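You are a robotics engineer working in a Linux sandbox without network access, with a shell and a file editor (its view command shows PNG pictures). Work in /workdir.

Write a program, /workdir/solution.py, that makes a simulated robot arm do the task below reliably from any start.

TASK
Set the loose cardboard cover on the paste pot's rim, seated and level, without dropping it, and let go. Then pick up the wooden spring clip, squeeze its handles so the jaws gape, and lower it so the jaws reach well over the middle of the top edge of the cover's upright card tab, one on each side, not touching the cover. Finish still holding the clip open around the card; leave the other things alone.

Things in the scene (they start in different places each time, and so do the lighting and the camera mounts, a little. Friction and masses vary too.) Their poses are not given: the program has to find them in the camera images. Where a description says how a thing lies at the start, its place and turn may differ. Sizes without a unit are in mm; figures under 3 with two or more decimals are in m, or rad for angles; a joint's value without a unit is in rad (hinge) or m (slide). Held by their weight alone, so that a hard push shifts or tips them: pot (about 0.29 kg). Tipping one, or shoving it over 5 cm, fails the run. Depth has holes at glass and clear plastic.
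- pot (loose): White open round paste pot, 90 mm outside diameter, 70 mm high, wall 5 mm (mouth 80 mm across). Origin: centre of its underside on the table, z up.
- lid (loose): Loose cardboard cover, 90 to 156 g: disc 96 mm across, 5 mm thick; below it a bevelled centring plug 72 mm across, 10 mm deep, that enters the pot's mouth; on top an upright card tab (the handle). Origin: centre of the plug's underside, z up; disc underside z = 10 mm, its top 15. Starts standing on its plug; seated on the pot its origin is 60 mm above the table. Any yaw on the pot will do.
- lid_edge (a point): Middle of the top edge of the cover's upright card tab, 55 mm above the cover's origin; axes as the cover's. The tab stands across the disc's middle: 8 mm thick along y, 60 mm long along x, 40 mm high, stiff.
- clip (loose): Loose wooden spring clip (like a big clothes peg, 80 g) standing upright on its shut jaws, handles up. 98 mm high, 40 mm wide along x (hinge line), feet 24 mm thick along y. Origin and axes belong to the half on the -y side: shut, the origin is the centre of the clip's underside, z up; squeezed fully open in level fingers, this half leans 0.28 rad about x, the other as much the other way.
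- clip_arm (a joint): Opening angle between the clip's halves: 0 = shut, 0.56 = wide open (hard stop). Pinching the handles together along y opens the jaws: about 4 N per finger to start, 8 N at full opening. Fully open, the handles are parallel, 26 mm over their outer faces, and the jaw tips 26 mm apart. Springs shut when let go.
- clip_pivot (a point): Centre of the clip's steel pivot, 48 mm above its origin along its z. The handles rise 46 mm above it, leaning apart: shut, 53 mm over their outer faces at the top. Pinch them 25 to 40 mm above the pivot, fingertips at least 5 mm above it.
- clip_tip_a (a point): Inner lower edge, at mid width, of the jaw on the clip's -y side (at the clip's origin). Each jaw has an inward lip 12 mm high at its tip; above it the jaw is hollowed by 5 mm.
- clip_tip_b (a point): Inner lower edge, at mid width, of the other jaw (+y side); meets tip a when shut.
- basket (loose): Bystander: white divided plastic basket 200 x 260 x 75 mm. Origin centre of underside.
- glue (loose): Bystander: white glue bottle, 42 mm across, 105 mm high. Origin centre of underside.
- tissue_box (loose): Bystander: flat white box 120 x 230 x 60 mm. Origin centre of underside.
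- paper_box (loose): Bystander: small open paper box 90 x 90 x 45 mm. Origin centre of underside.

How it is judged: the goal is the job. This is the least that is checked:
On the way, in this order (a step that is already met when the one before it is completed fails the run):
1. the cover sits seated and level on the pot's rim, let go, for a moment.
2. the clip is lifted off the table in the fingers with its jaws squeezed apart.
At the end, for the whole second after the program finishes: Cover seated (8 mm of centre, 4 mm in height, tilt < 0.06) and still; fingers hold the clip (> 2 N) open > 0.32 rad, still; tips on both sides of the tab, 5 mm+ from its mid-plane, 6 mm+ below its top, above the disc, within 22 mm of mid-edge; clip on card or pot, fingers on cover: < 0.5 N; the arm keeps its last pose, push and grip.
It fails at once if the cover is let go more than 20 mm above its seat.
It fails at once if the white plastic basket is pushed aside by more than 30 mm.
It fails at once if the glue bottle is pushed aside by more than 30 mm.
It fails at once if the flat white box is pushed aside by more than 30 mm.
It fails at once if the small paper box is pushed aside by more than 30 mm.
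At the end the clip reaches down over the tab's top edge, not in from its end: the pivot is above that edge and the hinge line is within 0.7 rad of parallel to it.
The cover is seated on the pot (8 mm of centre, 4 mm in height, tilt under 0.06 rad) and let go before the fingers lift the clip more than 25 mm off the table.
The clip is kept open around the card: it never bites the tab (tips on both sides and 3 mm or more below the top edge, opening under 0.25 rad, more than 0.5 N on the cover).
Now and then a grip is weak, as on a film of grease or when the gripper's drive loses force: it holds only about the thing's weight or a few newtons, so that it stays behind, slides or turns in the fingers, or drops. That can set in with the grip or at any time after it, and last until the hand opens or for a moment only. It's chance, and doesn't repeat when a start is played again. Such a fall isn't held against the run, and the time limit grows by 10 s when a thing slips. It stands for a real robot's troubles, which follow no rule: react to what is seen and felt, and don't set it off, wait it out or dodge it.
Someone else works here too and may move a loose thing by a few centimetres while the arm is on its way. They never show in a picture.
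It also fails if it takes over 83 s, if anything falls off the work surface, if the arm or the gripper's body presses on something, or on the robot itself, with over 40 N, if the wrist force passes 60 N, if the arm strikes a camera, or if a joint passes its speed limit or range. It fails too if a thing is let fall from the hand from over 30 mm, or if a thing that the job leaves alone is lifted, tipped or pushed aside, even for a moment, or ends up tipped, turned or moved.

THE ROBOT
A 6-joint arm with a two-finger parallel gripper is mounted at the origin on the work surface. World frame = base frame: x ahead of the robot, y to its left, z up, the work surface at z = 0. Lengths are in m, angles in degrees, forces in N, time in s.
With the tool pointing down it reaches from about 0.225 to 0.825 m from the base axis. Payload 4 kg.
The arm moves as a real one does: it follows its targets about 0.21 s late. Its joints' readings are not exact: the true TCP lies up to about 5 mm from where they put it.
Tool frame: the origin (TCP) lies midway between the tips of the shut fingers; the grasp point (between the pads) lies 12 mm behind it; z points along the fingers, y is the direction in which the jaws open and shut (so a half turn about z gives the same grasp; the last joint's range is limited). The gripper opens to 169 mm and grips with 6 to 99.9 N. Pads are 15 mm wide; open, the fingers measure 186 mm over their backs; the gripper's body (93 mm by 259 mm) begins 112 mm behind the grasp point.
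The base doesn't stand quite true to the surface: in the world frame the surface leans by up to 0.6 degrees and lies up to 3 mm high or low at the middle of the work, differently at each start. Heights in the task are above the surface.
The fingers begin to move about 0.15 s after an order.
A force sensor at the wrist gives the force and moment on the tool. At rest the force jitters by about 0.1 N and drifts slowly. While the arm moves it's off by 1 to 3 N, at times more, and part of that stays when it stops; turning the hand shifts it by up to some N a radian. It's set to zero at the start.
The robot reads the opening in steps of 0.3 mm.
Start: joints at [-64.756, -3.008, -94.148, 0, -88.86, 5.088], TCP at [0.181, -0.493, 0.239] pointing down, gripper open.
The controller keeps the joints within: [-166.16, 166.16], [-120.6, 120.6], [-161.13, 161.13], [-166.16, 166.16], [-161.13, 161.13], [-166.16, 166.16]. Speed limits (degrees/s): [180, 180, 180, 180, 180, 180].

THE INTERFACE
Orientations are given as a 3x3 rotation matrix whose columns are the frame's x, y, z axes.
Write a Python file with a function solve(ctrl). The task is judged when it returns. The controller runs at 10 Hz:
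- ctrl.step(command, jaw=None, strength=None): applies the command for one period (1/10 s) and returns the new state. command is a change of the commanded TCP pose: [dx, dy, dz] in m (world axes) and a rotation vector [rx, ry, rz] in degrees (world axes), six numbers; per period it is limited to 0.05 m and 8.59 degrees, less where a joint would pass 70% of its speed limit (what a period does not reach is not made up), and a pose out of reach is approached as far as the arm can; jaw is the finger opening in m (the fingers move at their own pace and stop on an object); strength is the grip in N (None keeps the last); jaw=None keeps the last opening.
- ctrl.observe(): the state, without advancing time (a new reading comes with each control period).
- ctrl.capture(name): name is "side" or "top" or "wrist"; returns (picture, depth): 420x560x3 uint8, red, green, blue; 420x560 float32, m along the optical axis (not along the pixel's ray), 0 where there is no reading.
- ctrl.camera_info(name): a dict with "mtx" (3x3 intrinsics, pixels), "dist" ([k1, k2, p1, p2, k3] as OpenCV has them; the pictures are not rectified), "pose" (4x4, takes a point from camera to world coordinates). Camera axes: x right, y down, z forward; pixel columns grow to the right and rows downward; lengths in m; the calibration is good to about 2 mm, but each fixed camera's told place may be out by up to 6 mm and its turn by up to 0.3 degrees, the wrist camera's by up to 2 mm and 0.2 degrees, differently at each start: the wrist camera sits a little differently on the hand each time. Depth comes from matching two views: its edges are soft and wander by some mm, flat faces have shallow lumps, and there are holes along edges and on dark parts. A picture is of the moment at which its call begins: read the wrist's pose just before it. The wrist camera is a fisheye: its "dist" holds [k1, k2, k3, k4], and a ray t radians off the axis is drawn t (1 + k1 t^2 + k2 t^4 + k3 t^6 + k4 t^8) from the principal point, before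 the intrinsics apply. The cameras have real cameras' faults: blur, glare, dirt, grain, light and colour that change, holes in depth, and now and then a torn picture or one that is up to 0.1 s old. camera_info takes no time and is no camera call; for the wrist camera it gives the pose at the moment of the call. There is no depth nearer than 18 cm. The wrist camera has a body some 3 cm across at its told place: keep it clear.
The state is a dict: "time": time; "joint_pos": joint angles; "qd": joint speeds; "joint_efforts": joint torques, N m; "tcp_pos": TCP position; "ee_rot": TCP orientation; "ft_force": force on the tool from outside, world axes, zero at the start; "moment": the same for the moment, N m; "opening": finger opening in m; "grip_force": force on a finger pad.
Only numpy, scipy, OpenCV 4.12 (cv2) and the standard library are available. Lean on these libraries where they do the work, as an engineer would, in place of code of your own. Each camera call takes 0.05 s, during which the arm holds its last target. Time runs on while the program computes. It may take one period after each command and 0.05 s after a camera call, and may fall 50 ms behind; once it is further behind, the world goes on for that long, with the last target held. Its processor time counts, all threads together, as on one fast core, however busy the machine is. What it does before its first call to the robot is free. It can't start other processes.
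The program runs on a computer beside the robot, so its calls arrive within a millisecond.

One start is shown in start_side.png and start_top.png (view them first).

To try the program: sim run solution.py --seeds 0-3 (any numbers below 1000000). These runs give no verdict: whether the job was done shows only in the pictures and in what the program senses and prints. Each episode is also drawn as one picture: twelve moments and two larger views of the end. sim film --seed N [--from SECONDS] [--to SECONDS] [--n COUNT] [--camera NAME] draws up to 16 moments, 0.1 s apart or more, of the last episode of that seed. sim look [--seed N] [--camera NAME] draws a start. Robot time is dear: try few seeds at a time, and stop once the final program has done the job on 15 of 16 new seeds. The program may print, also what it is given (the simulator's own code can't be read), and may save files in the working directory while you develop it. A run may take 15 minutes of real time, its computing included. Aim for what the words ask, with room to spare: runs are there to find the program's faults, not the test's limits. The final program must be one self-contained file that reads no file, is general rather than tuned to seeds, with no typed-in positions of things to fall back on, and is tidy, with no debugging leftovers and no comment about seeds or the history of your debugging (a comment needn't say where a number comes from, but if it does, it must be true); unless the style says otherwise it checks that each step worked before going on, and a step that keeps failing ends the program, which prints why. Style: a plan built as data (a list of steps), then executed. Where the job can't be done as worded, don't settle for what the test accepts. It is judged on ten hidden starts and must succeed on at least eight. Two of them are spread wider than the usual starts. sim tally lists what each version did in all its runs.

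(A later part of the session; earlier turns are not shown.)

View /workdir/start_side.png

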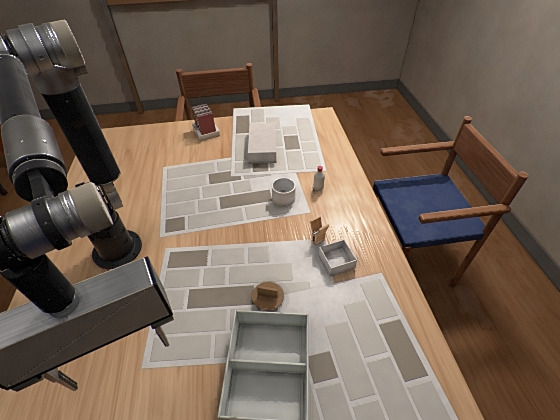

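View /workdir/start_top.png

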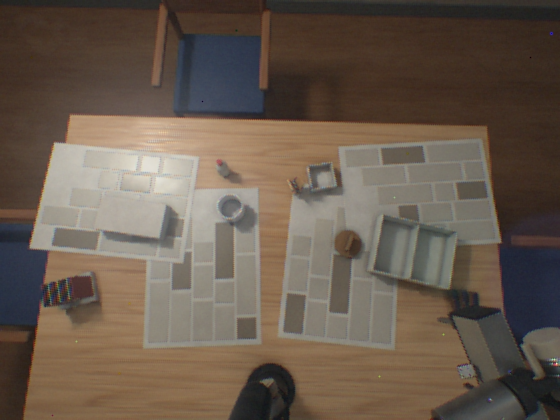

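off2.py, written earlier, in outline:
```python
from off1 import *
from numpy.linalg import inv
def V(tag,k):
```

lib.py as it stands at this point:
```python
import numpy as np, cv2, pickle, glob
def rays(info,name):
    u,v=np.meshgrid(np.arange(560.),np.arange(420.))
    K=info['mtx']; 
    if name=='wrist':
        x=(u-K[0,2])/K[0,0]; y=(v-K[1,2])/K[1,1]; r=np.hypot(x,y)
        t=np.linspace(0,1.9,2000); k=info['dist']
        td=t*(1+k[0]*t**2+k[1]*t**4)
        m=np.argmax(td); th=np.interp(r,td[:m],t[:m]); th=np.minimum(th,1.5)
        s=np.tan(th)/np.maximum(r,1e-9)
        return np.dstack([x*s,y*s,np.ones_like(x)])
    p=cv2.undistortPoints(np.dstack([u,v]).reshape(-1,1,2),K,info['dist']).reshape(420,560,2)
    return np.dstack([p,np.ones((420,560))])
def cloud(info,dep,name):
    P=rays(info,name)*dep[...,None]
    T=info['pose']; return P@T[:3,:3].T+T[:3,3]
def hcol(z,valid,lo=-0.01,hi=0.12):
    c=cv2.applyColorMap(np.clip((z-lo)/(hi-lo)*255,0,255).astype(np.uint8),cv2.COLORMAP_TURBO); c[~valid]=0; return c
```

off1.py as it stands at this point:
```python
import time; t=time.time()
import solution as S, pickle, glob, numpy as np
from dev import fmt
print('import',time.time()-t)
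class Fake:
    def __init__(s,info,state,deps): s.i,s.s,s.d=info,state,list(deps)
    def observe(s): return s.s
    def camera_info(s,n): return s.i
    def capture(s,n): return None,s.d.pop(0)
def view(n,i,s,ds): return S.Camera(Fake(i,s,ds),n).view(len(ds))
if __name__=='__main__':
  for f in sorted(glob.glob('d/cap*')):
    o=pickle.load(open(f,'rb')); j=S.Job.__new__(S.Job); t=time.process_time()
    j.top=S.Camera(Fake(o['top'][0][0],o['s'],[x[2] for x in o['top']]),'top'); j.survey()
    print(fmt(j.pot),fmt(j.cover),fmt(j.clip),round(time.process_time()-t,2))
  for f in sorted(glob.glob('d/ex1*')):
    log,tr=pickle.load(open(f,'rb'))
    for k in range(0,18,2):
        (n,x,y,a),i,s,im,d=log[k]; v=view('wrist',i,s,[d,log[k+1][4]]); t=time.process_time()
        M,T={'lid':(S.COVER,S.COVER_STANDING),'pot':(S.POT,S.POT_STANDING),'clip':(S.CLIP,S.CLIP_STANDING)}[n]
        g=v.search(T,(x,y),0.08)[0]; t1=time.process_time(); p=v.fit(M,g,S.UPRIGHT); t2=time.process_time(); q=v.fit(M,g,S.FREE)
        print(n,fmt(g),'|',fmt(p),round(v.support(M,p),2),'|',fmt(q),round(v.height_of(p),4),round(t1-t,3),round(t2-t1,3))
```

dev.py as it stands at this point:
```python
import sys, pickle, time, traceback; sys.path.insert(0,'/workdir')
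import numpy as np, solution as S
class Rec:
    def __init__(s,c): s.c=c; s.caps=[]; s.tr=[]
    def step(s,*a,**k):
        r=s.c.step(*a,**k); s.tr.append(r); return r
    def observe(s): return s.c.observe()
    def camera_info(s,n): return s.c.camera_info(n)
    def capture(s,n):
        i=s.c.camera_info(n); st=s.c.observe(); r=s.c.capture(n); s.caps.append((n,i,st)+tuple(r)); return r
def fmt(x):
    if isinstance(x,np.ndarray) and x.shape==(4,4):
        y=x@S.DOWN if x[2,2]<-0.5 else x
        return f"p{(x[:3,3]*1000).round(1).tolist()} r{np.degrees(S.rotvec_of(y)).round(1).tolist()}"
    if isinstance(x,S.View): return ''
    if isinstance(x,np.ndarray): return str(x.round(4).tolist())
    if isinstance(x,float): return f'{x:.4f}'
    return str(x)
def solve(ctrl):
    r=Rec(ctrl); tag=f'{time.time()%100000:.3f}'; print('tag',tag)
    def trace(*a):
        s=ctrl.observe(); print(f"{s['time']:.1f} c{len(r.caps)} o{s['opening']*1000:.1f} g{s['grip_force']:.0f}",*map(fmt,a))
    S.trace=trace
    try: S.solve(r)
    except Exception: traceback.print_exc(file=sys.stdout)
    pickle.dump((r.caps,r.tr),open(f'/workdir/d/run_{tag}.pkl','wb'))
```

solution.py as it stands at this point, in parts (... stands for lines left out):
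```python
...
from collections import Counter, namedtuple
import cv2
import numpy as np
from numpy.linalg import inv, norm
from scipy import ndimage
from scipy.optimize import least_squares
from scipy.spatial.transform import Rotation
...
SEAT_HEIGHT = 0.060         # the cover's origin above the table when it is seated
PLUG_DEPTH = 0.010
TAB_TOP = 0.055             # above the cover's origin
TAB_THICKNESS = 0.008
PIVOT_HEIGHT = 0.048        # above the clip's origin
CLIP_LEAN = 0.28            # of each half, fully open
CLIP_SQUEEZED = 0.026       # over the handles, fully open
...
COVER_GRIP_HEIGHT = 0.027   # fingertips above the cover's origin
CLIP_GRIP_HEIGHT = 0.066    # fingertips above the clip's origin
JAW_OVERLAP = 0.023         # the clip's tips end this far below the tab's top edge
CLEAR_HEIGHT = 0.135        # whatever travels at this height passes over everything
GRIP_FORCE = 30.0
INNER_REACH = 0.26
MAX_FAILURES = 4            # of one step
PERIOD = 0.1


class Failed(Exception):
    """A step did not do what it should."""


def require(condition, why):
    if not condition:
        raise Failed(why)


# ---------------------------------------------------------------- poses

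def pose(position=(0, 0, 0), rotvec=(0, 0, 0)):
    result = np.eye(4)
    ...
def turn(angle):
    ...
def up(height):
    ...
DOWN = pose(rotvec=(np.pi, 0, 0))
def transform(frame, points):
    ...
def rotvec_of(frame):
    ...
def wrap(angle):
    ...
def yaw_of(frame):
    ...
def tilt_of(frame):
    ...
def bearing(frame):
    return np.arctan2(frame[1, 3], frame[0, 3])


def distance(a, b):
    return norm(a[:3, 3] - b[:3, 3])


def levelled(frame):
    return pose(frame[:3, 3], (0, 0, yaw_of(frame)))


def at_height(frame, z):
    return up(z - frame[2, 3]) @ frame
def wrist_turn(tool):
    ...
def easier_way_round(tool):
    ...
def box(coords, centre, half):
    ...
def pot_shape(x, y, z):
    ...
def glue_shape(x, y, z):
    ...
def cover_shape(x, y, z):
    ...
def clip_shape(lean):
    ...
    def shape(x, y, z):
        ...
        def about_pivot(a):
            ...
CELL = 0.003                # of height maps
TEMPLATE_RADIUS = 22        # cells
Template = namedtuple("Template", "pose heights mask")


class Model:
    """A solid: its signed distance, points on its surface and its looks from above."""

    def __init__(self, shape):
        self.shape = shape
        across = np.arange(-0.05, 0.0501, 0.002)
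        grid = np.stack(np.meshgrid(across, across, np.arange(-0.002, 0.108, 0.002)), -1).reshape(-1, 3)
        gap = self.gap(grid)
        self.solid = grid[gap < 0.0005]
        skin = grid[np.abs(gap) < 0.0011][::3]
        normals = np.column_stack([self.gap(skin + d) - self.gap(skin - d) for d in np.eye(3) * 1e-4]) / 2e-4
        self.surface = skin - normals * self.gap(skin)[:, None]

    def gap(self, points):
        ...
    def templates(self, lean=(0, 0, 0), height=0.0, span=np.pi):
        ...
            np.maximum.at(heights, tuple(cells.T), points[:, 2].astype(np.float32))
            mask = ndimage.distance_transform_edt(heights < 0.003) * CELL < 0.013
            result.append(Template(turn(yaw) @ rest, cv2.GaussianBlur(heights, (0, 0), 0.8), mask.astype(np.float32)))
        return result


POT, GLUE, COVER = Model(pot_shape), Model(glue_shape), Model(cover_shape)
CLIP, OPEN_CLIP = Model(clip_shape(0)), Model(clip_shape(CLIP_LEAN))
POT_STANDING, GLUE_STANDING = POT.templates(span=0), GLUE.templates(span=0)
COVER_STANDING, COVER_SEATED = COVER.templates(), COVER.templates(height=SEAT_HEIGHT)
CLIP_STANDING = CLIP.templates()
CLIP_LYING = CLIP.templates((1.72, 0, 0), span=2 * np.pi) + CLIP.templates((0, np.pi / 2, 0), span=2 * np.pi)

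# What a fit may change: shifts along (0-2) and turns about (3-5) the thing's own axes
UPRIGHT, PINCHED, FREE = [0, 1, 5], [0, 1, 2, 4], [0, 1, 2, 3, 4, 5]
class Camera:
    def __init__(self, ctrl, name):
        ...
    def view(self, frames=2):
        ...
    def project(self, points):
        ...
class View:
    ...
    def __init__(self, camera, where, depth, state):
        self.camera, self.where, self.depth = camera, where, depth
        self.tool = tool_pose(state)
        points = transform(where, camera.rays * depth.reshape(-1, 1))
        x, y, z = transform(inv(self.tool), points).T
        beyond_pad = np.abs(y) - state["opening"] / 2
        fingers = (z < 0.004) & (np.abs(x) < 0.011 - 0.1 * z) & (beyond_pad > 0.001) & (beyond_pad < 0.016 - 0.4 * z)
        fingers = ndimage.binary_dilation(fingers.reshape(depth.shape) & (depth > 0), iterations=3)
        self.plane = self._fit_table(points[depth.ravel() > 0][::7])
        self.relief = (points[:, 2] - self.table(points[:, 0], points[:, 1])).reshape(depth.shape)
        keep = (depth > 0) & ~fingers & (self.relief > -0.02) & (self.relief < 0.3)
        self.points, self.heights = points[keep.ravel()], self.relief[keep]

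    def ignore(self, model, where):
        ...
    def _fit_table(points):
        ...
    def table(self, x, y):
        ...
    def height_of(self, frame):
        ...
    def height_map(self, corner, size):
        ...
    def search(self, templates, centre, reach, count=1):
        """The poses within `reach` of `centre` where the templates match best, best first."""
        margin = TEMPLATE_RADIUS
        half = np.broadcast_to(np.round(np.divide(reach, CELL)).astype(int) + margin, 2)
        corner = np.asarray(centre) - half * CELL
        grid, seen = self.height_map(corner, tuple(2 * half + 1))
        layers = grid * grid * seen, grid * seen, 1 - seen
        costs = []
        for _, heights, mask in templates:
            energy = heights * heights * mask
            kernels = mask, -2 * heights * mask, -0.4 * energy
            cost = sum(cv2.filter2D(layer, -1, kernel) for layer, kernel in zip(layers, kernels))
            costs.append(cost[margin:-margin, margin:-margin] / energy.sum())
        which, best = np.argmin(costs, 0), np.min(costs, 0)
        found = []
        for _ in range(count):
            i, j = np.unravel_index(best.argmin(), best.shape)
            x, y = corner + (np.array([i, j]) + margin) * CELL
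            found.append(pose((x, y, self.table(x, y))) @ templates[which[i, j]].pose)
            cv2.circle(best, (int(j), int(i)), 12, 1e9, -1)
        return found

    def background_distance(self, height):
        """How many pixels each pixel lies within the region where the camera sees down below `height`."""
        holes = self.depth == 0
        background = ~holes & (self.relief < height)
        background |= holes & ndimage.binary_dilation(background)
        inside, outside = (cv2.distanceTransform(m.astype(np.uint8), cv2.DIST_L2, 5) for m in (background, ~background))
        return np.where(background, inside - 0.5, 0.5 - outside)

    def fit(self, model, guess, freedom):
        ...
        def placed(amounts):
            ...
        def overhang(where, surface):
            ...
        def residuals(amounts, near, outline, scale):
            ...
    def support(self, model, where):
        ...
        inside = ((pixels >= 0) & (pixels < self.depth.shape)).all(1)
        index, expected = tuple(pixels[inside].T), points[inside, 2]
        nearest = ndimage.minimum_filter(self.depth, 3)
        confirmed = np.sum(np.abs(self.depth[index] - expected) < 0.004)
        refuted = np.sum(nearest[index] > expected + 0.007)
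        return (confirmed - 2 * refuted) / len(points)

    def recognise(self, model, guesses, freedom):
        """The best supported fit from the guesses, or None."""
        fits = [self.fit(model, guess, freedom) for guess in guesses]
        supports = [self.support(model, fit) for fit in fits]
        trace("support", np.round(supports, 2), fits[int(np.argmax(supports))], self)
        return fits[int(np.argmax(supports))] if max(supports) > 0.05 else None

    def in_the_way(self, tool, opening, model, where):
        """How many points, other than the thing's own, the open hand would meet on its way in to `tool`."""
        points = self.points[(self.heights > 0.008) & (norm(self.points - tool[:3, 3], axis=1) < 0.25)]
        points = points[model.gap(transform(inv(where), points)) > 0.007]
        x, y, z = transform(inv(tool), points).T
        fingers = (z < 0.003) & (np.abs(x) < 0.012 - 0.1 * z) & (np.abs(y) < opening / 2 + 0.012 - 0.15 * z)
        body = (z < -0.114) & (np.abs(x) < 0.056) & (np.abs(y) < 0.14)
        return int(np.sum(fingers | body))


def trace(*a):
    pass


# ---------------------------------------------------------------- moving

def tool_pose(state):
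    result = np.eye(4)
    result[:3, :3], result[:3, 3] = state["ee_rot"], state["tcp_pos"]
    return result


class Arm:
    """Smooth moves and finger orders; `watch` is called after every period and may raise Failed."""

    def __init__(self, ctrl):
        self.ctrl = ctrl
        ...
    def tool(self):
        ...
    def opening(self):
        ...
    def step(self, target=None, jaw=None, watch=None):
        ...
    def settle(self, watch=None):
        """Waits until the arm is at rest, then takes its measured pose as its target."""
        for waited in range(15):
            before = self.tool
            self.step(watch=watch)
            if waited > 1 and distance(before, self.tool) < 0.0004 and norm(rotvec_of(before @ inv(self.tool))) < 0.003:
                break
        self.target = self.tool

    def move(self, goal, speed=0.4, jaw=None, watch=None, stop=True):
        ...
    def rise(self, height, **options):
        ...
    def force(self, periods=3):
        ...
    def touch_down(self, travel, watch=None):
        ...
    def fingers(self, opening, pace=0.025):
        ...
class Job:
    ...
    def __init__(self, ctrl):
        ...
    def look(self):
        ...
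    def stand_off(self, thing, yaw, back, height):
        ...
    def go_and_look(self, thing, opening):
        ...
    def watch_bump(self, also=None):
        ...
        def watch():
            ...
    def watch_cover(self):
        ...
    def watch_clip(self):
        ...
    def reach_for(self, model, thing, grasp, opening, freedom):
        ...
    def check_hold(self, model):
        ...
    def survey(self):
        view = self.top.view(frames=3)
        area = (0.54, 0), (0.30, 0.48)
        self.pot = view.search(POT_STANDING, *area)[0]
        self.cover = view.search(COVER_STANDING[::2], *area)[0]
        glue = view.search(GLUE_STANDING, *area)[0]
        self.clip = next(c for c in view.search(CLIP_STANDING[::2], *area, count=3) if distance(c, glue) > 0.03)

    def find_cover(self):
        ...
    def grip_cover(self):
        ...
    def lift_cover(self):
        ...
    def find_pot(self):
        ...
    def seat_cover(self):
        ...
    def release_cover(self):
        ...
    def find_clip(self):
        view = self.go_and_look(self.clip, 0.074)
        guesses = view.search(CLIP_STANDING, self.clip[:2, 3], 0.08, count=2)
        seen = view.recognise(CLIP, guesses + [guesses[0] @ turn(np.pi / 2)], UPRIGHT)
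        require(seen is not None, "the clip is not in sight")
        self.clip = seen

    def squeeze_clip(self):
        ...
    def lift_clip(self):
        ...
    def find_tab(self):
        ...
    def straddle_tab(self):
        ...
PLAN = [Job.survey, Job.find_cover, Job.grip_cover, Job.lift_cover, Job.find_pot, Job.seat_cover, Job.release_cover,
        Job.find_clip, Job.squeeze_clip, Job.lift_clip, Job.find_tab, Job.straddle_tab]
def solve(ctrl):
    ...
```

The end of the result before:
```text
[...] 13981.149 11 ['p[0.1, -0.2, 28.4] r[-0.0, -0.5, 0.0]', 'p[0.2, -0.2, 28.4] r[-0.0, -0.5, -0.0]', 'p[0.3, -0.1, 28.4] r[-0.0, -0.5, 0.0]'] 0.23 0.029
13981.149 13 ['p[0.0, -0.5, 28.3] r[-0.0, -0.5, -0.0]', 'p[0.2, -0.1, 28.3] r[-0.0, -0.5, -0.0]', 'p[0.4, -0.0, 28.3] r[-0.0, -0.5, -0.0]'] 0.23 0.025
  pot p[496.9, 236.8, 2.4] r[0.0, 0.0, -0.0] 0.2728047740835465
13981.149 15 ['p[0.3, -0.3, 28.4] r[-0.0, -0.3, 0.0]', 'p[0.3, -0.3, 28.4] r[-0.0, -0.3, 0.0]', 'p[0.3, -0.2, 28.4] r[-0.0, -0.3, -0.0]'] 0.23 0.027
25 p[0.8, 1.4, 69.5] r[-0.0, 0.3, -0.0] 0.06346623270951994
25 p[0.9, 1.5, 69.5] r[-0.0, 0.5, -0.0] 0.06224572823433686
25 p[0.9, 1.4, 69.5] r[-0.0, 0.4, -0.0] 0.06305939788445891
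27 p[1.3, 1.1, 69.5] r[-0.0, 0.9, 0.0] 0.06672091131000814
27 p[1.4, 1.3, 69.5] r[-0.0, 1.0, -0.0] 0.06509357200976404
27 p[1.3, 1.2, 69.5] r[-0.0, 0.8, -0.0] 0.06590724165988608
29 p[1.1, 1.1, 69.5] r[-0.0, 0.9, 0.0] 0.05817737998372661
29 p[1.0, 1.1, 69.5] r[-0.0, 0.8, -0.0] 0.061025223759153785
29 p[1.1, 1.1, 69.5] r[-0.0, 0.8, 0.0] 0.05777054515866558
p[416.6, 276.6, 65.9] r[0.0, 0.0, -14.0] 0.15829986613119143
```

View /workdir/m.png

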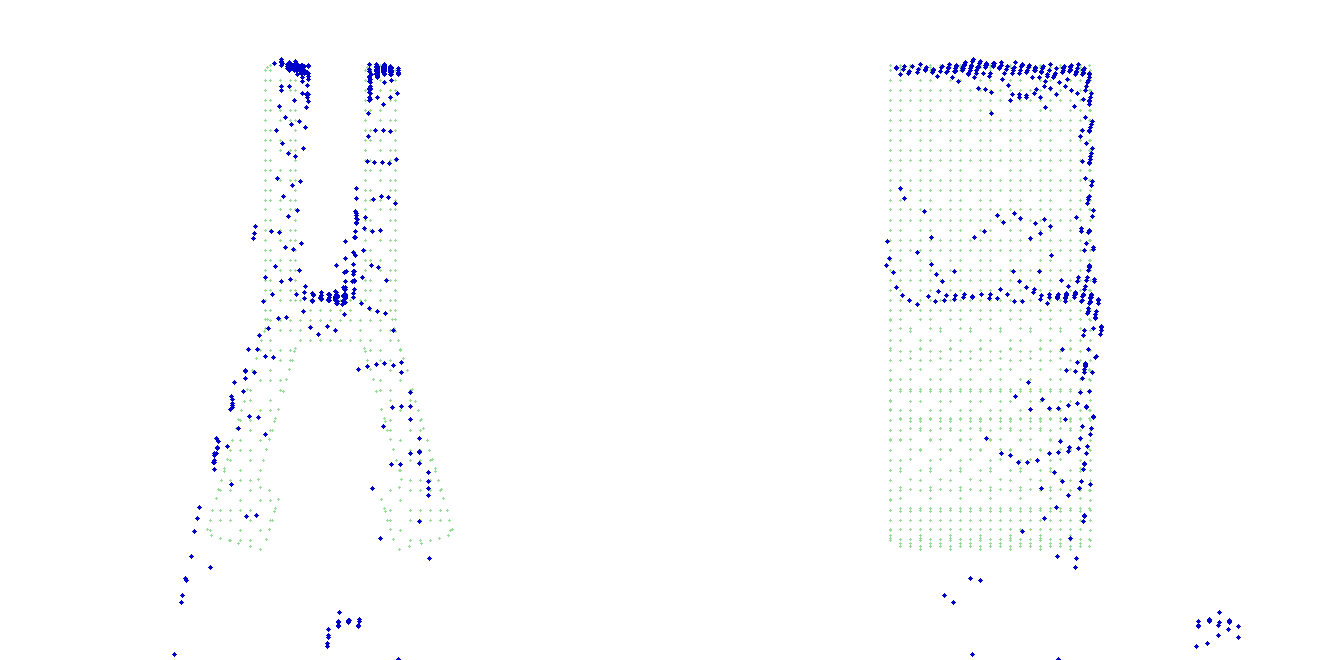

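```bash
cd /workdir; cat > off3.py <<'E'
from off2 import *
from lib import hcol
import cv2
log,tr=pickle.load(open(sorted(glob.glob('d/ex1*'))[0],'rb'))
vs=[view('wrist',log[k][1],log[k][2],[log[k][4],log[k+1][4]]) for k in (12,14,16)]+[V('13981.357',19)]
t=[]
for v in vs:
    g,s=v.height_map(np.array([0.478,-0.085])-22*S.CELL,(45,45)); t.append(hcol(g,s>0)); print(fmt(v.search(S.CLIP_STANDING,(0.478,-0.085),0.08)[0]))
T=S.CLIP_STANDING[3]; t.append(hcol(T.heights,T.mask>0))
cv2.imwrite('m.png',cv2.resize(np.hstack(t),None,fx=8,fy=8,interpolation=0))
E
python3 off3.py
```

View /workdir/m.png

```text
import 0.45690321922302246
p[472.0, -82.0, 4.3] r[0.0, 0.0, 45.0]
p[487.0, -100.0, 4.2] r[0.0, 0.0, 135.0]
p[478.0, -85.0, 4.7] r[0.0, 0.0, 45.0]
p[478.0, -85.0, 4.5] r[0.0, 0.0, 45.0]
```

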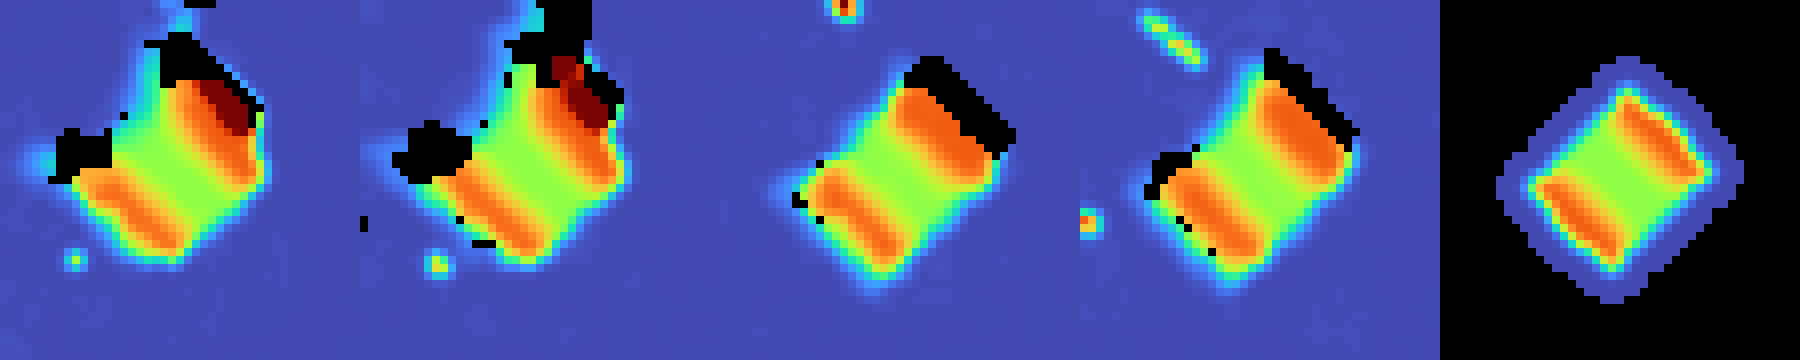

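```bash
cd /workdir; python3 - <<'E'
s=open('solution.py').read()
a=s.index("        beyond_pad = "); b=s.index("        fingers = ndimage.binary_dilation")
s=s[:a]+'''        beyond_pad = np.abs(y) - state["opening"] / 2
        margin = -0.001 if state["grip_force"] > 1 else 0.004
        fingers = (z < 0.004) & (np.abs(x) < 0.012 - 0.1 * z) & (beyond_pad > -margin) & (beyond_pad < 0.016 - 0.4 * z)
'''+s[b:]
a=s.index("        costs = []\n"); b=s.index("    def background_distance")
s=s[:a]+'''        matches = []
        for rest, heights, mask in templates:
            energy = heights * heights * mask
            kernels = mask, -2 * heights * mask, -0.4 * energy
            cost = sum(cv2.filter2D(layer, -1, kernel) for layer, kernel in zip(layers, kernels))
            least, _, (j, i), _ = cv2.minMaxLoc(cost[margin:-margin, margin:-margin])
            x, y = corner + (np.array([i, j]) + margin) * CELL
            matches.append((least / energy.sum(), pose((x, y, self.table(x, y))) @ rest))
        found = []
        for _, match in sorted(matches, key=lambda m: m[0]):
            if len(found) < count and all(distance(match, f) > 0.03 or angle_between(match, f) > 0.6 for f in found):
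                found.append(match)
        return found

'''+s[b:]
s=s.replace('''def levelled(frame):''','''def angle_between(a, b):
    return norm(rotvec_of(inv(a) @ b))


def levelled(frame):''')
s=s.replace("norm(rotvec_of(before @ inv(self.tool))) < 0.003","angle_between(before, self.tool) < 0.003")
s=s.replace('''def require(condition, why):
    if not condition:
        raise Failed(why)
''','''class Slipped(Failed):
    """The grip is not holding the thing as it should."""


def require(condition, why, failure=Failed):
    if not condition:
        raise failure(why)
''')
a=s.index("    def recognise("); b=s.index("def trace(")
s=s[:a]+'''    def recognise(self, model, guesses, freedom):
        """The best supported fit from the guesses, or None if the image does not bear it out."""
        best, best_support = None, model.least_support
        for guess in guesses:
            fit = self.fit(model, guess, freedom)
            support = self.support(model, fit)
            trace("  support", support, fit)
            if support > best_support:
                best, best_support = fit, support
            if support > 2 * model.least_support:
                break
        return best

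    def obstacles(self, model, where):
        """The points that stand clear of the table and do not belong to the given thing."""
        points = self.points[self.heights > 0.012]
        return points[model.gap(transform(inv(where), points)) > 0.008]


def in_the_way(points, tool, opening):
    """Whether the open hand would meet the points on its way in to `tool`."""
    x, y, z = transform(inv(tool), points).T
    fingers = (z < 0.002) & (np.abs(x) < 0.011 - 0.1 * z) & (np.abs(y) < opening / 2 + 0.011 - 0.15 * z)
    body = (z < -0.112) & (np.abs(x) < 0.06) & (np.abs(y) < 0.145)
    camera = (z < -0.19) & (np.abs(x) < 0.1) & (np.abs(y) < 0.07)
    return np.sum((fingers | body | camera) & (z > -0.5)) > 5


'''+s[b:]
s=s.replace('''    def __init__(self, shape):
        self.shape = shape
''','''    def __init__(self, shape, least_support=0.08):
        self.shape, self.least_support = shape, least_support
''').replace("CLIP, OPEN_CLIP = Model(clip_shape(0)), Model(clip_shape(CLIP_LEAN))","CLIP, OPEN_CLIP = Model(clip_shape(0), 0.06), Model(clip_shape(CLIP_LEAN), 0.025)")
s=s.replace('''        glue = view.search(GLUE_STANDING, *area)[0]
        self.clip = next(c for c in view.search(CLIP_STANDING[::2], *area, count=3) if distance(c, glue) > 0.03)
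''','''        view.ignore(GLUE, view.search(GLUE_STANDING, *area)[0])
        self.clip = view.search(CLIP_STANDING[::2], *area)[0]
''')
s=s.replace('''        guesses = view.search(CLIP_STANDING, self.clip[:2, 3], 0.08, count=2)
        seen = view.recognise(CLIP, guesses + [guesses[0] @ turn(np.pi / 2)], UPRIGHT)''','''        seen = view.recognise(CLIP, view.search(CLIP_STANDING, self.clip[:2, 3], 0.08, count=4), UPRIGHT)''')
open('solution.py','w').write(s)
E
python3 off1.py | cut -c1-150; sim run dev.py --seeds 1-4 | grep -v 'step '
```

```text
import 0.6501510143280029
p[426.0, 279.0, 6.1] r[0.0, 0.0, 0.0] p[564.0, 132.0, 5.2] r[0.0, 0.0, 120.0] p[486.0, -90.0, 3.7] r[0.0, 0.0, 60.0] 0.78
p[498.0, 234.0, 0.6] r[0.0, 0.0, 0.0] p[495.0, -270.0, 0.7] r[0.0, 0.0, 90.0] p[654.0, -105.0, 2.3] r[0.0, 0.0, 90.0] 0.8
p[447.0, 345.0, -8.6] r[0.0, 0.0, 0.0] p[510.0, -108.0, -11.1] r[0.0, 0.0, 60.0] p[603.0, 54.0, -11.2] r[0.0, 0.0, 60.0] 0.78
p[558.0, 93.0, 6.0] r[0.0, 0.0, 0.0] p[468.0, 198.0, 6.3] r[0.0, 0.0, 30.0] p[621.0, -207.0, 4.4] r[0.0, 0.0, 90.0] 0.78
p[678.0, -72.0, -7.2] r[0.0, 0.0, 0.0] p[657.0, 210.0, -7.6] r[0.0, 0.0, 30.0] p[513.0, -303.0, -5.7] r[0.0, 0.0, 60.0] 0.78
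p[528.0, -285.0, -6.6] r[0.0, 0.0, 0.0] p[444.0, 114.0, -3.2] r[0.0, 0.0, 120.0] p[621.0, 246.0, -2.0] r[0.0, 0.0, 150.0] 0.77
p[525.0, -249.0, 11.5] r[0.0, 0.0, 0.0] p[696.0, -84.0, 10.2] r[0.0, 0.0, 120.0] p[405.0, 294.0, 10.4] r[0.0, 0.0, 120.0] 0.77
p[612.0, 246.0, 6.2] r[0.0, 0.0, 0.0] p[528.0, -36.0, 3.5] r[0.0, 0.0, 150.0] p[570.0, -270.0, 2.3] r[0.0, 0.0, 120.0] 0.77
p[441.0, -114.0, 0.2] r[0.0, 0.0, 0.0] p[477.0, 300.0, -0.5] r[0.0, 0.0, 150.0] p[624.0, -99.0, -0.3] r[0.0, 0.0, 120.0] 0.77
p[483.0, 222.0, -6.3] r[0.0, 0.0, 0.0] p[522.0, 66.0, -5.8] r[0.0, 0.0, 60.0] p[645.0, -114.0, -5.6] r[0.0, 0.0, 150.0] 0.77
p[627.0, 150.0, -2.1] r[0.0, 0.0, 0.0] p[465.0, -51.0, -2.3] r[0.0, 0.0, 60.0] p[480.0, -210.0, -3.5] r[0.0, 0.0, 150.0] 0.82
p[348.0, -252.0, 1.1] r[0.0, 0.0, 0.0] p[441.0, 126.0, -0.2] r[0.0, 0.0, 30.0] p[552.0, 108.0, 0.1] r[0.0, 0.0, 60.0] 0.79
p[393.0, 276.0, 4.0] r[0.0, 0.0, 0.0] p[681.0, -81.0, 7.4] r[0.0, 0.0, 150.0] p[450.0, -315.0, 5.7] r[0.0, 0.0, 60.0] 0.78
p[462.0, 270.0, 6.1] r[0.0, 0.0, 0.0] p[513.0, 102.0, 5.6] r[0.0, 0.0, 120.0] p[456.0, -120.0, 5.1] r[0.0, 0.0, 150.0] 0.77
p[465.0, 129.0, -3.5] r[0.0, 0.0, 0.0] p[483.0, -141.0, -2.0] r[0.0, 0.0, 90.0] p[636.0, 72.0, -2.3] r[0.0, 0.0, 90.0] 0.77
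p[495.0, -141.0, -5.4] r[0.0, 0.0, 0.0] p[447.0, 186.0, -2.3] r[0.0, 0.0, 60.0] p[441.0, 6.0, -4.0] r[0.0, 0.0, 150.0] 0.75
lid p[555.0, 135.0, 5.1] r[0.0, 0.0, 135.0] | p[556.7, 134.1, 5.1] r[0.0, 0.0, 134.4] 0.44 | p[557.1, 134.4, 4.6] r[0.2, -1.0, 134.6] 0.0 0.045 0.039
lid p[558.0, 135.0, 5.3] r[0.0, 0.0, 135.0] | p[557.1, 133.1, 5.3] r[0.0, 0.0, 133.3] 0.41 | p[557.1, 133.5, 4.9] r[0.3, -0.8, 133.4] 0.0 0.045 0.03
lid p[555.0, 135.0, 5.1] r[0.0, 0.0, 135.0] | p[557.0, 133.3, 5.1] r[0.0, 0.0, 132.9] 0.44 | p[557.2, 133.6, 4.5] r[0.5, -0.8, 132.4] 0.0 0.044 0.032
pot p[417.0, 273.0, 5.8] r[0.0, 0.0, 0.0] | p[417.7, 274.6, 5.8] r[0.0, 0.0, -0.8] 0.29 | p[417.9, 273.2, 8.3] r[-1.9, -0.2, -0.2] -0.0 0.007 0.05
pot p[417.0, 273.0, 6.1] r[0.0, 0.0, 0.0] | p[418.7, 274.2, 6.1] r[0.0, 0.0, -0.1] 0.32 | p[417.9, 273.7, 6.4] r[-0.5, 0.8, 0.3] -0.0 0.007 0.042
pot p[417.0, 276.0, 6.4] r[0.0, 0.0, 0.0] | p[418.0, 274.7, 6.4] r[0.0, 0.0, -1.2] 0.31 | p[417.8, 275.9, 5.0] r[1.8, 0.5, -1.0] 0.0 0.008 0.042
clip p[474.0, -87.0, 4.2] r[0.0, 0.0, 45.0] | p[477.9, -84.9, 4.2] r[0.0, 0.0, 43.9] 0.17 | p[478.2, -83.9, 4.2] r[0.8, -1.1, 43.8] -0.0 0.045 0.026
clip p[477.0, -87.0, 4.3] r[0.0, 0.0, 45.0] | p[478.2, -85.2, 4.3] r[0.0, 0.0, 44.7] 0.21 | p[478.1, -84.0, 4.4] r[1.0, -0.6, 44.5] -0.0 0.045 0.028
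clip p[477.0, -84.0, 4.8] r[0.0, 0.0, 45.0] | p[478.0, -85.3, 4.8] r[0.0, 0.0, 45.1] 0.17 | p[478.6, -85.2, 4.9] r[-0.0, -0.6, 44.9] 0.0 0.046 0.02
lid p[513.0, -114.0, -0.2] r[0.0, 0.0, 60.0] | p[512.4, -113.6, -0.2] r[0.0, 0.0, 56.2] 0.42 | p[512.3, -113.1, -0.6] r[0.5, 0.2, 56.1] -0.0 0.046 0.0
lid p[513.0, -114.0, 0.3] r[0.0, 0.0, 60.0] | p[511.9, -114.4, 0.3] r[0.0, 0.0, 56.5] 0.4 | p[511.8, -114.0, 0.0] r[0.4, 0.2, 56.5] -0.0 0.044 0.029
lid p[513.0, -114.0, 0.5] r[0.0, 0.0, 60.0] | p[512.8, -113.5, 0.5] r[0.0, 0.0, 57.7] 0.41 | p[512.5, -113.3, 0.2] r[0.5, 0.4, 57.9] -0.0 0.045 0.024
pot p[444.0, 330.0, 0.1] r[0.0, 0.0, 0.0] | p[445.2, 331.5, 0.1] r[0.0, 0.0, 0.3] 0.29 | p[444.5, 330.3, 4.9] r[-1.4, 0.9, 0.2] -0.0 0.006 0.046
pot p[444.0, 333.0, 0.6] r[0.0, 0.0, 0.0] | p[445.5, 331.9, 0.6] r[0.0, 0.0, -0.8] 0.29 | p[444.4, 332.6, 2.1] r[1.7, 1.6, -0.7] 0.0 0.007 0.055
pot p[447.0, 333.0, 0.7] r[0.0, 0.0, 0.0] | p[446.1, 331.8, 0.7] r[0.0, 0.0, -0.0] 0.33 | p[446.6, 332.8, 0.7] r[1.3, -0.6, 0.0] 0.0 0.007 0.053
clip p[699.0, 159.0, -2.7] r[0.0, 0.0, 75.0] | p[699.0, 157.3, -2.7] r[0.0, 0.0, 75.4] -0.34 | p[699.1, 158.3, -0.6] r[0.7, -0.1, 76.1] 0.0 0.044 0.02
clip p[702.0, 162.0, -2.3] r[0.0, 0.0, 45.0] | p[705.4, 156.7, -2.3] r[0.0, 0.0, 55.6] -0.3 | p[709.6, 153.4, 8.1] r[-1.2, -0.4, 46.1] 0.0001 0.045 0.
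clip p[705.0, 153.0, -2.5] r[0.0, 0.0, 135.0] | p[706.6, 155.4, -2.5] r[0.0, 0.0, 134.9] -0.25 | p[705.4, 153.7, -1.1] r[0.5, 0.6, 135.8] 0.0 0.031 0.
seed 1: ran (33.75 s, 0.2 s of it while the program computed)
  peaks (forces smoothed over 0.04 s; joint_speed as a share of its limit): {'wrist_N': 13.3, 'joint_speed': 0.26}
  printed:
    tag 14169.269
    3.5 c5 o50.0 g0   support 0.4274 p[512.6, -113.4, 0.4] r[0.0, 0.0, 57.5]
    4.9 c7 o45.0 g0   support 0.3069 p[511.8, -114.2, 0.4] r[-0.0, -0.0, 56.6]
    6.4 c9 o45.0 g0   support 0.2550 p[512.2, -113.9, 0.4] r[-0.0, -0.0, 57.0]
    8.2 c11 o7.8 g30   support 0.2453 p[510.9, -113.3, 15.4] r[0.0, 0.1, 56.6]
    8.2 c11 o7.8 g30 in_hand p[0.4, -1.3, 26.4] r[0.1, -0.1, -0.0]
    11.7 c13 o7.8 g30   support 0.2380 p[433.1, 236.0, 120.7] r[0.1, -0.0, 83.5]
    11.7 c13 o7.8 g30 in_hand p[0.4, -1.6, 26.4] r[0.1, 0.1, -0.0]
    11.7 c13 o7.8 g30   support 0.3214 p[446.6, 331.3, 1.2] r[0.0, 0.0, -0.6]
    13.9 c15 o7.8 g30   support 0.2363 p[447.0, 331.6, 83.6] r[-0.2, 0.2, 83.5]
    13.9 c15 o7.8 g30 in_hand p[0.4, -1.4, 26.4] r[0.1, -0.1, -0.0]
    16.8 c15 o7.8 g30 seat True p[0.1, -0.3, -0.3] r[-0.0, -0.0, 0.1]
    18.9 c17 o45.0 g0   support 0.2875 p[446.3, 330.9, 60.6] r[0.6, 0.4, 83.4]
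    18.9 c17 o45.0 g0 seated 0.0596 0.0117 [-0.0004, -0.0004, 0.0594]
    21.0 c19 o73.9 g0   support 0.1656 p[596.9, 50.9, -0.9] r[0.0, 0.0, 36.0]
    22.4 c21 o73.9 g0   support 0.1923 p[595.8, 51.0, -0.9] r[-0.0, -0.0, 35.5]
    23.9 c23 o73.9 g0   support 0.1897 p[595.8, 51.1, -0.9] r[-0.0, -0.0, 35.9]
    26.2 c25 o26.1 g29   support 0.0675 p[594.3, 52.0, 9.2] r[0.3, 0.8, 35.3]
    26.2 c25 o26.1 g29 in_hand p[-0.9, -1.2, 67.4] r[0.5, -0.6, 0.2]
    29.4 c27 o26.1 g29   support 0.0712 p[437.0, 259.7, 134.0] r[0.0, 0.8, 83.1]
    29.4 c27 o26.1 g29 in_hand p[-0.7, -1.6, 67.4] r[0.5, -0.5, 0.2]
    29.4 c27 o26.1 g29   support 0.3712 p[445.8, 332.4, 60.6] r[0.0, 0.0, 81.7]
    30.9 c29 o26.1 g29   support 0.0724 p[445.6, 332.9, 128.7] r[0.1, -0.1, 81.7]
    30.9 c29 o26.1 g29 in_hand p[-0.7, -1.4, 67.4] r[0.5, -0.4, 0.2]
    30.9 c29 o26.1 g29   support 0.1479 p[445.2, 331.1, 60.6] r[-0.0, -0.0, 81.6]
    32.5 c31 o26.1 g29   support 0.0651 p[446.7, 333.4, 91.1] r[0.7, -0.9, 81.7]
    32.5 c31 o26.1 g29 in_hand p[0.4, -1.0, 67.4] r[0.5, 0.7, 0.2]
    32.5 c31 o26.1 g29   support 0.1543 p[445.5, 331.3, 60.6] r[-0.0, -0.0, 79.9]
    32.5 c31 o26.1 g29 final p[2.3, -0.7, 30.5] r[-0.0, -1.1, 1.9]
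seed 2: ran (26.92 s, 0.17 s of it while the program computed)
  peaks (forces smoothed over 0.04 s; joint_speed as a share of its limit): {'wrist_N': 16.49, 'joint_speed': 0.37}; upsets: ['lid was moved 19 mm at 2.6 s']
  printed:
    tag 14169.251
    3.6 c5 o50.0 g0   support 0.4398 p[471.7, 191.4, 4.6] r[0.0, 0.0, 6.2]
    5.0 c7 o45.0 g0   support 0.3584 p[470.2, 191.5, 4.6] r[-0.0, -0.0, 6.7]
    6.5 c9 o45.0 g0   support 0.3193 p[470.7, 191.4, 4.6] r[-0.0, -0.0, 5.8]
    8.3 c11 o7.8 g30   support 0.2523 p[471.8, 191.3, 18.1] r[0.0, -0.1, 6.6]
    8.3 c11 o7.8 g30 in_hand p[1.7, 0.4, 27.9] r[-0.0, 0.2, 0.1]
    10.7 c13 o7.8 g30   support 0.2420 p[449.7, 106.0, 119.4] r[-0.1, -0.0, -5.8]
    10.7 c13 o7.8 g30 in_hand p[1.7, 0.4, 27.9] r[-0.0, 0.1, 0.1]
    10.7 c13 o7.8 g30   support 0.3082 p[547.4, 96.3, 4.1] r[0.0, 0.0, -0.1]
    12.9 c15 o7.8 g30   support 0.2440 p[548.0, 96.7, 86.3] r[0.1, -0.2, -5.8]
    12.9 c15 o7.8 g30 in_hand p[1.7, 0.6, 28.0] r[-0.0, 0.2, 0.1]
    15.9 c15 o7.8 g30 seat True p[-0.1, -0.5, -1.3] r[-0.1, 0.0, -0.0]
    17.9 c17 o45.0 g0   support 0.2858 p[546.8, 96.6, 63.2] r[0.6, 0.1, -5.1]
    17.9 c17 o45.0 g0 seated 0.0590 0.0108 [-0.0005, 0.0003, 0.059]
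    20.2 c19 o73.9 g0   support 0.1825 p[604.7, -201.2, 2.1] r[0.0, 0.0, 112.5]
    21.7 c21 o73.9 g0   support 0.2257 p[604.5, -202.5, 2.1] r[-0.0, -0.0, -67.9]
    23.2 c23 o73.9 g0   support 0.2494 p[604.7, -202.3, 2.1] r[-0.0, -0.0, -68.2]
    25.6 c25 o27.0 g28   support 0.0236 p[605.3, -202.0, 17.7] r[-0.0, 0.4, -67.8]
    failed lift_clip it has slipped in the fingers
seed 3: ran (34.18 s, 0.23 s of it while the program computed)
  peaks (forces smoothed over 0.04 s; joint_speed as a share of its limit): {'wrist_N': 20.77, 'joint_speed': 0.35}; upsets: ['lid was moved 25 mm at 1.2 s']
  printed:
    tag 14169.419
    2.5 c5 o50.0 g0   support 0.4682 p[481.9, -238.8, 1.1] r[0.0, 0.0, 90.9]
    3.9 c7 o45.0 g0   support 0.3564 p[481.6, -238.5, 1.1] r[-0.0, -0.0, -89.9]
    5.4 c9 o45.0 g0   support 0.3139 p[481.3, -238.2, 1.1] r[-0.0, -0.0, -89.8]
    7.3 c11 o7.8 g30   support 0.2336 p[481.4, -239.0, 14.4] r[0.3, 0.4, -89.9]
    7.3 c11 o7.8 g30 in_hand p[0.3, -0.2, 28.3] r[0.0, -0.4, -0.1]
    11.6 c13 o7.8 g30   support 0.2286 p[395.9, 272.3, 119.0] r[0.1, 0.4, -20.6]
    11.6 c13 o7.8 g30 in_hand p[0.6, -0.3, 28.2] r[0.0, -0.4, -0.1]
    11.6 c13 o7.8 g30   support 0.2879 p[497.1, 237.2, 2.3] r[0.0, 0.0, 1.0]
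    13.9 c15 o7.8 g30   support 0.2296 p[496.9, 237.6, 84.6] r[0.0, -0.2, -20.6]
    13.9 c15 o7.8 g30 in_hand p[0.5, -0.0, 28.3] r[0.0, -0.3, -0.1]
    16.9 c15 o7.8 g30 seat True p[-0.3, -0.3, -1.2] r[-0.0, 0.0, -0.0]
    19.0 c17 o45.0 g0   support 0.2912 p[496.8, 237.6, 61.4] r[0.7, -0.3, -21.0]
    19.0 c17 o45.0 g0 seated 0.0585 0.0134 [-0.0003, 0.0004, 0.059]
    21.1 c19 o73.9 g0   support 0.1784 p[645.4, -93.9, 2.1] r[0.0, 0.0, 88.9]
    22.2 c21 o73.9 g0   support 0.2093 p[645.2, -94.7, 2.1] r[-0.0, -0.0, -91.2]
    23.7 c23 o73.9 g0   support 0.2242 p[645.2, -94.5, 2.1] r[-0.0, -0.0, -90.8]
    26.1 c25 o26.4 g29   support 0.0578 p[642.9, -93.9, 12.2] r[0.4, 0.0, -91.6]
    26.1 c25 o26.4 g29 in_hand p[-0.6, 2.1, 67.2] r[0.2, -0.3, 0.4]
    29.8 c27 o26.4 g29   support 0.0679 p[431.2, 260.7, 134.1] r[0.2, -0.4, -21.4]
    29.8 c27 o26.4 g29 in_hand p[0.1, 1.9, 67.4] r[0.2, 0.3, 0.4]
    29.8 c27 o26.4 g29   support 0.4501 p[496.5, 237.5, 62.7] r[0.0, 0.0, 159.5]
    31.3 c29 o26.4 g29   support 0.0586 p[496.2, 238.7, 130.9] r[0.0, 0.1, -20.5]
    31.3 c29 o26.4 g29 in_hand p[-0.1, 1.2, 67.1] r[0.2, 0.2, 0.4]
    31.3 c29 o26.4 g29   support 0.1600 p[496.3, 238.7, 62.7] r[0.0, -0.0, -20.8]
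    32.8 c31 o26.4 g29   support 0.0435 p[496.6, 236.6, 92.2] r[0.0, 0.2, -20.5]
    32.8 c31 o26.4 g29 in_hand p[0.1, 1.8, 68.0] r[0.2, 0.1, 0.4]
    32.8 c31 o26.4 g29   support 0.1670 p[497.4, 239.7, 62.7] r[0.0, -0.0, -25.8]
    32.8 c31 o26.4 g29 final p[0.5, -3.1, 29.5] r[-0.0, 0.2, 5.3]
seed 4: ran (37.83 s, 0.17 s of it while the program computed)
  peaks (forces smoothed over 0.04 s; joint_speed as a share of its limit): {'wrist_N': 14.16, 'joint_speed': 0.41}
  printed:
    tag 14169.246
    4.0 c5 o50.0 g0   support 0.4307 p[657.7, 214.4, 6.7] r[0.0, 0.0, 32.2]
    5.4 c7 o45.0 g0   support 0.3591 p[656.9, 212.6, 6.7] r[-0.0, -0.0, 32.2]
    6.9 c9 o45.0 g0   support 0.3189 p[656.3, 211.7, 6.7] r[-0.0, -0.0, 31.6]
    8.7 c11 o7.8 g30   support 0.2333 p[656.7, 213.1, 19.3] r[-0.1, 0.2, 32.3]
    8.7 c11 o7.8 g30 in_hand p[0.3, -0.4, 28.6] r[-0.0, -0.2, -0.1]
    11.8 c13 o7.8 g30   support 0.2205 p[569.4, -86.6, 118.9] r[-0.0, 0.2, 8.3]
    11.8 c13 o7.8 g30 in_hand p[0.1, -0.5, 28.5] r[-0.0, -0.2, -0.1]
    11.8 c13 o7.8 g30   support 0.2869 p[678.0, -66.0, 7.4] r[0.0, 0.0, 0.0]
    14.1 c15 o7.8 g30   support 0.2282 p[678.3, -66.4, 89.5] r[-0.0, 0.1, 8.3]
    14.1 c15 o7.8 g30 in_hand p[0.6, -0.7, 28.5] r[-0.0, -0.3, -0.1]
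    17.4 c15 o7.8 g30 seat True p[0.3, 0.1, -2.3] r[-0.0, -0.1, 0.0]
    19.4 c17 o45.0 g0   support 0.2845 p[677.8, -66.2, 65.6] r[0.3, 0.3, 7.2]
    19.4 c17 o45.0 g0 seated 0.0585 0.0068 [-0.0002, -0.0002, 0.0582]
    22.5 c19 o73.9 g0   support 0.1882 p[515.1, -285.4, 9.0] r[0.0, 0.0, 40.9]
    26.3 c21 o73.9 g0   support 0.2165 p[514.8, -284.5, 9.0] r[-0.0, -0.0, 40.1]
    27.8 c23 o73.9 g0   support 0.2308 p[514.8, -284.8, 9.0] r[-0.0, -0.0, 41.2]
    30.2 c25 o26.4 g28   support 0.0350 p[513.8, -285.8, 18.2] r[0.1, 1.3, 40.2]
    30.2 c25 o26.4 g28 in_hand p[-2.0, 0.8, 68.5] r[0.5, -1.2, -0.1]
    33.3 c27 o26.4 g28   support 0.0712 p[606.8, -75.1, 132.7] r[0.5, 1.0, 7.3]
    33.3 c27 o26.4 g28 in_hand p[-1.8, 0.2, 68.6] r[0.5, -1.0, -0.1]
    33.3 c27 o26.4 g28   support 0.4438 p[677.6, -65.3, 67.8] r[0.0, 0.0, 11.2]
    34.9 c29 o26.4 g28   support 0.0561 p[677.0, -65.7, 135.8] r[-0.1, 0.4, 11.2]
    34.9 c29 o26.4 g28 in_hand p[-2.0, 0.2, 68.6] r[0.5, -1.4, -0.1]
    34.9 c29 o26.4 g28   support 0.1934 p[676.6, -65.9, 67.8] r[-0.0, -0.0, 10.4]
    36.5 c31 o26.4 g28   support 0.0590 p[678.0, -65.7, 97.8] r[0.0, -0.5, 11.2]
    36.5 c31 o26.4 g28 in_hand p[-1.9, 0.6, 69.0] r[0.5, -0.9, -0.1]
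    36.5 c31 o26.4 g28   support 0.2055 p[676.8, -66.3, 67.8] r[-0.0, -0.0, 10.8]
    36.5 c31 o26.4 g28 final p[1.3, 0.3, 29.9] r[-0.0, -0.5, 0.4]
seed 1 drawn, picture: /workdir/pics/film_26_1.png
seed 2 drawn, picture: /workdir/pics/film_26_2.png
seed 3 drawn, picture: /workdir/pics/film_26_3.png
seed 4 drawn, picture: /workdir/pics/film_26_4.png
4 run
```

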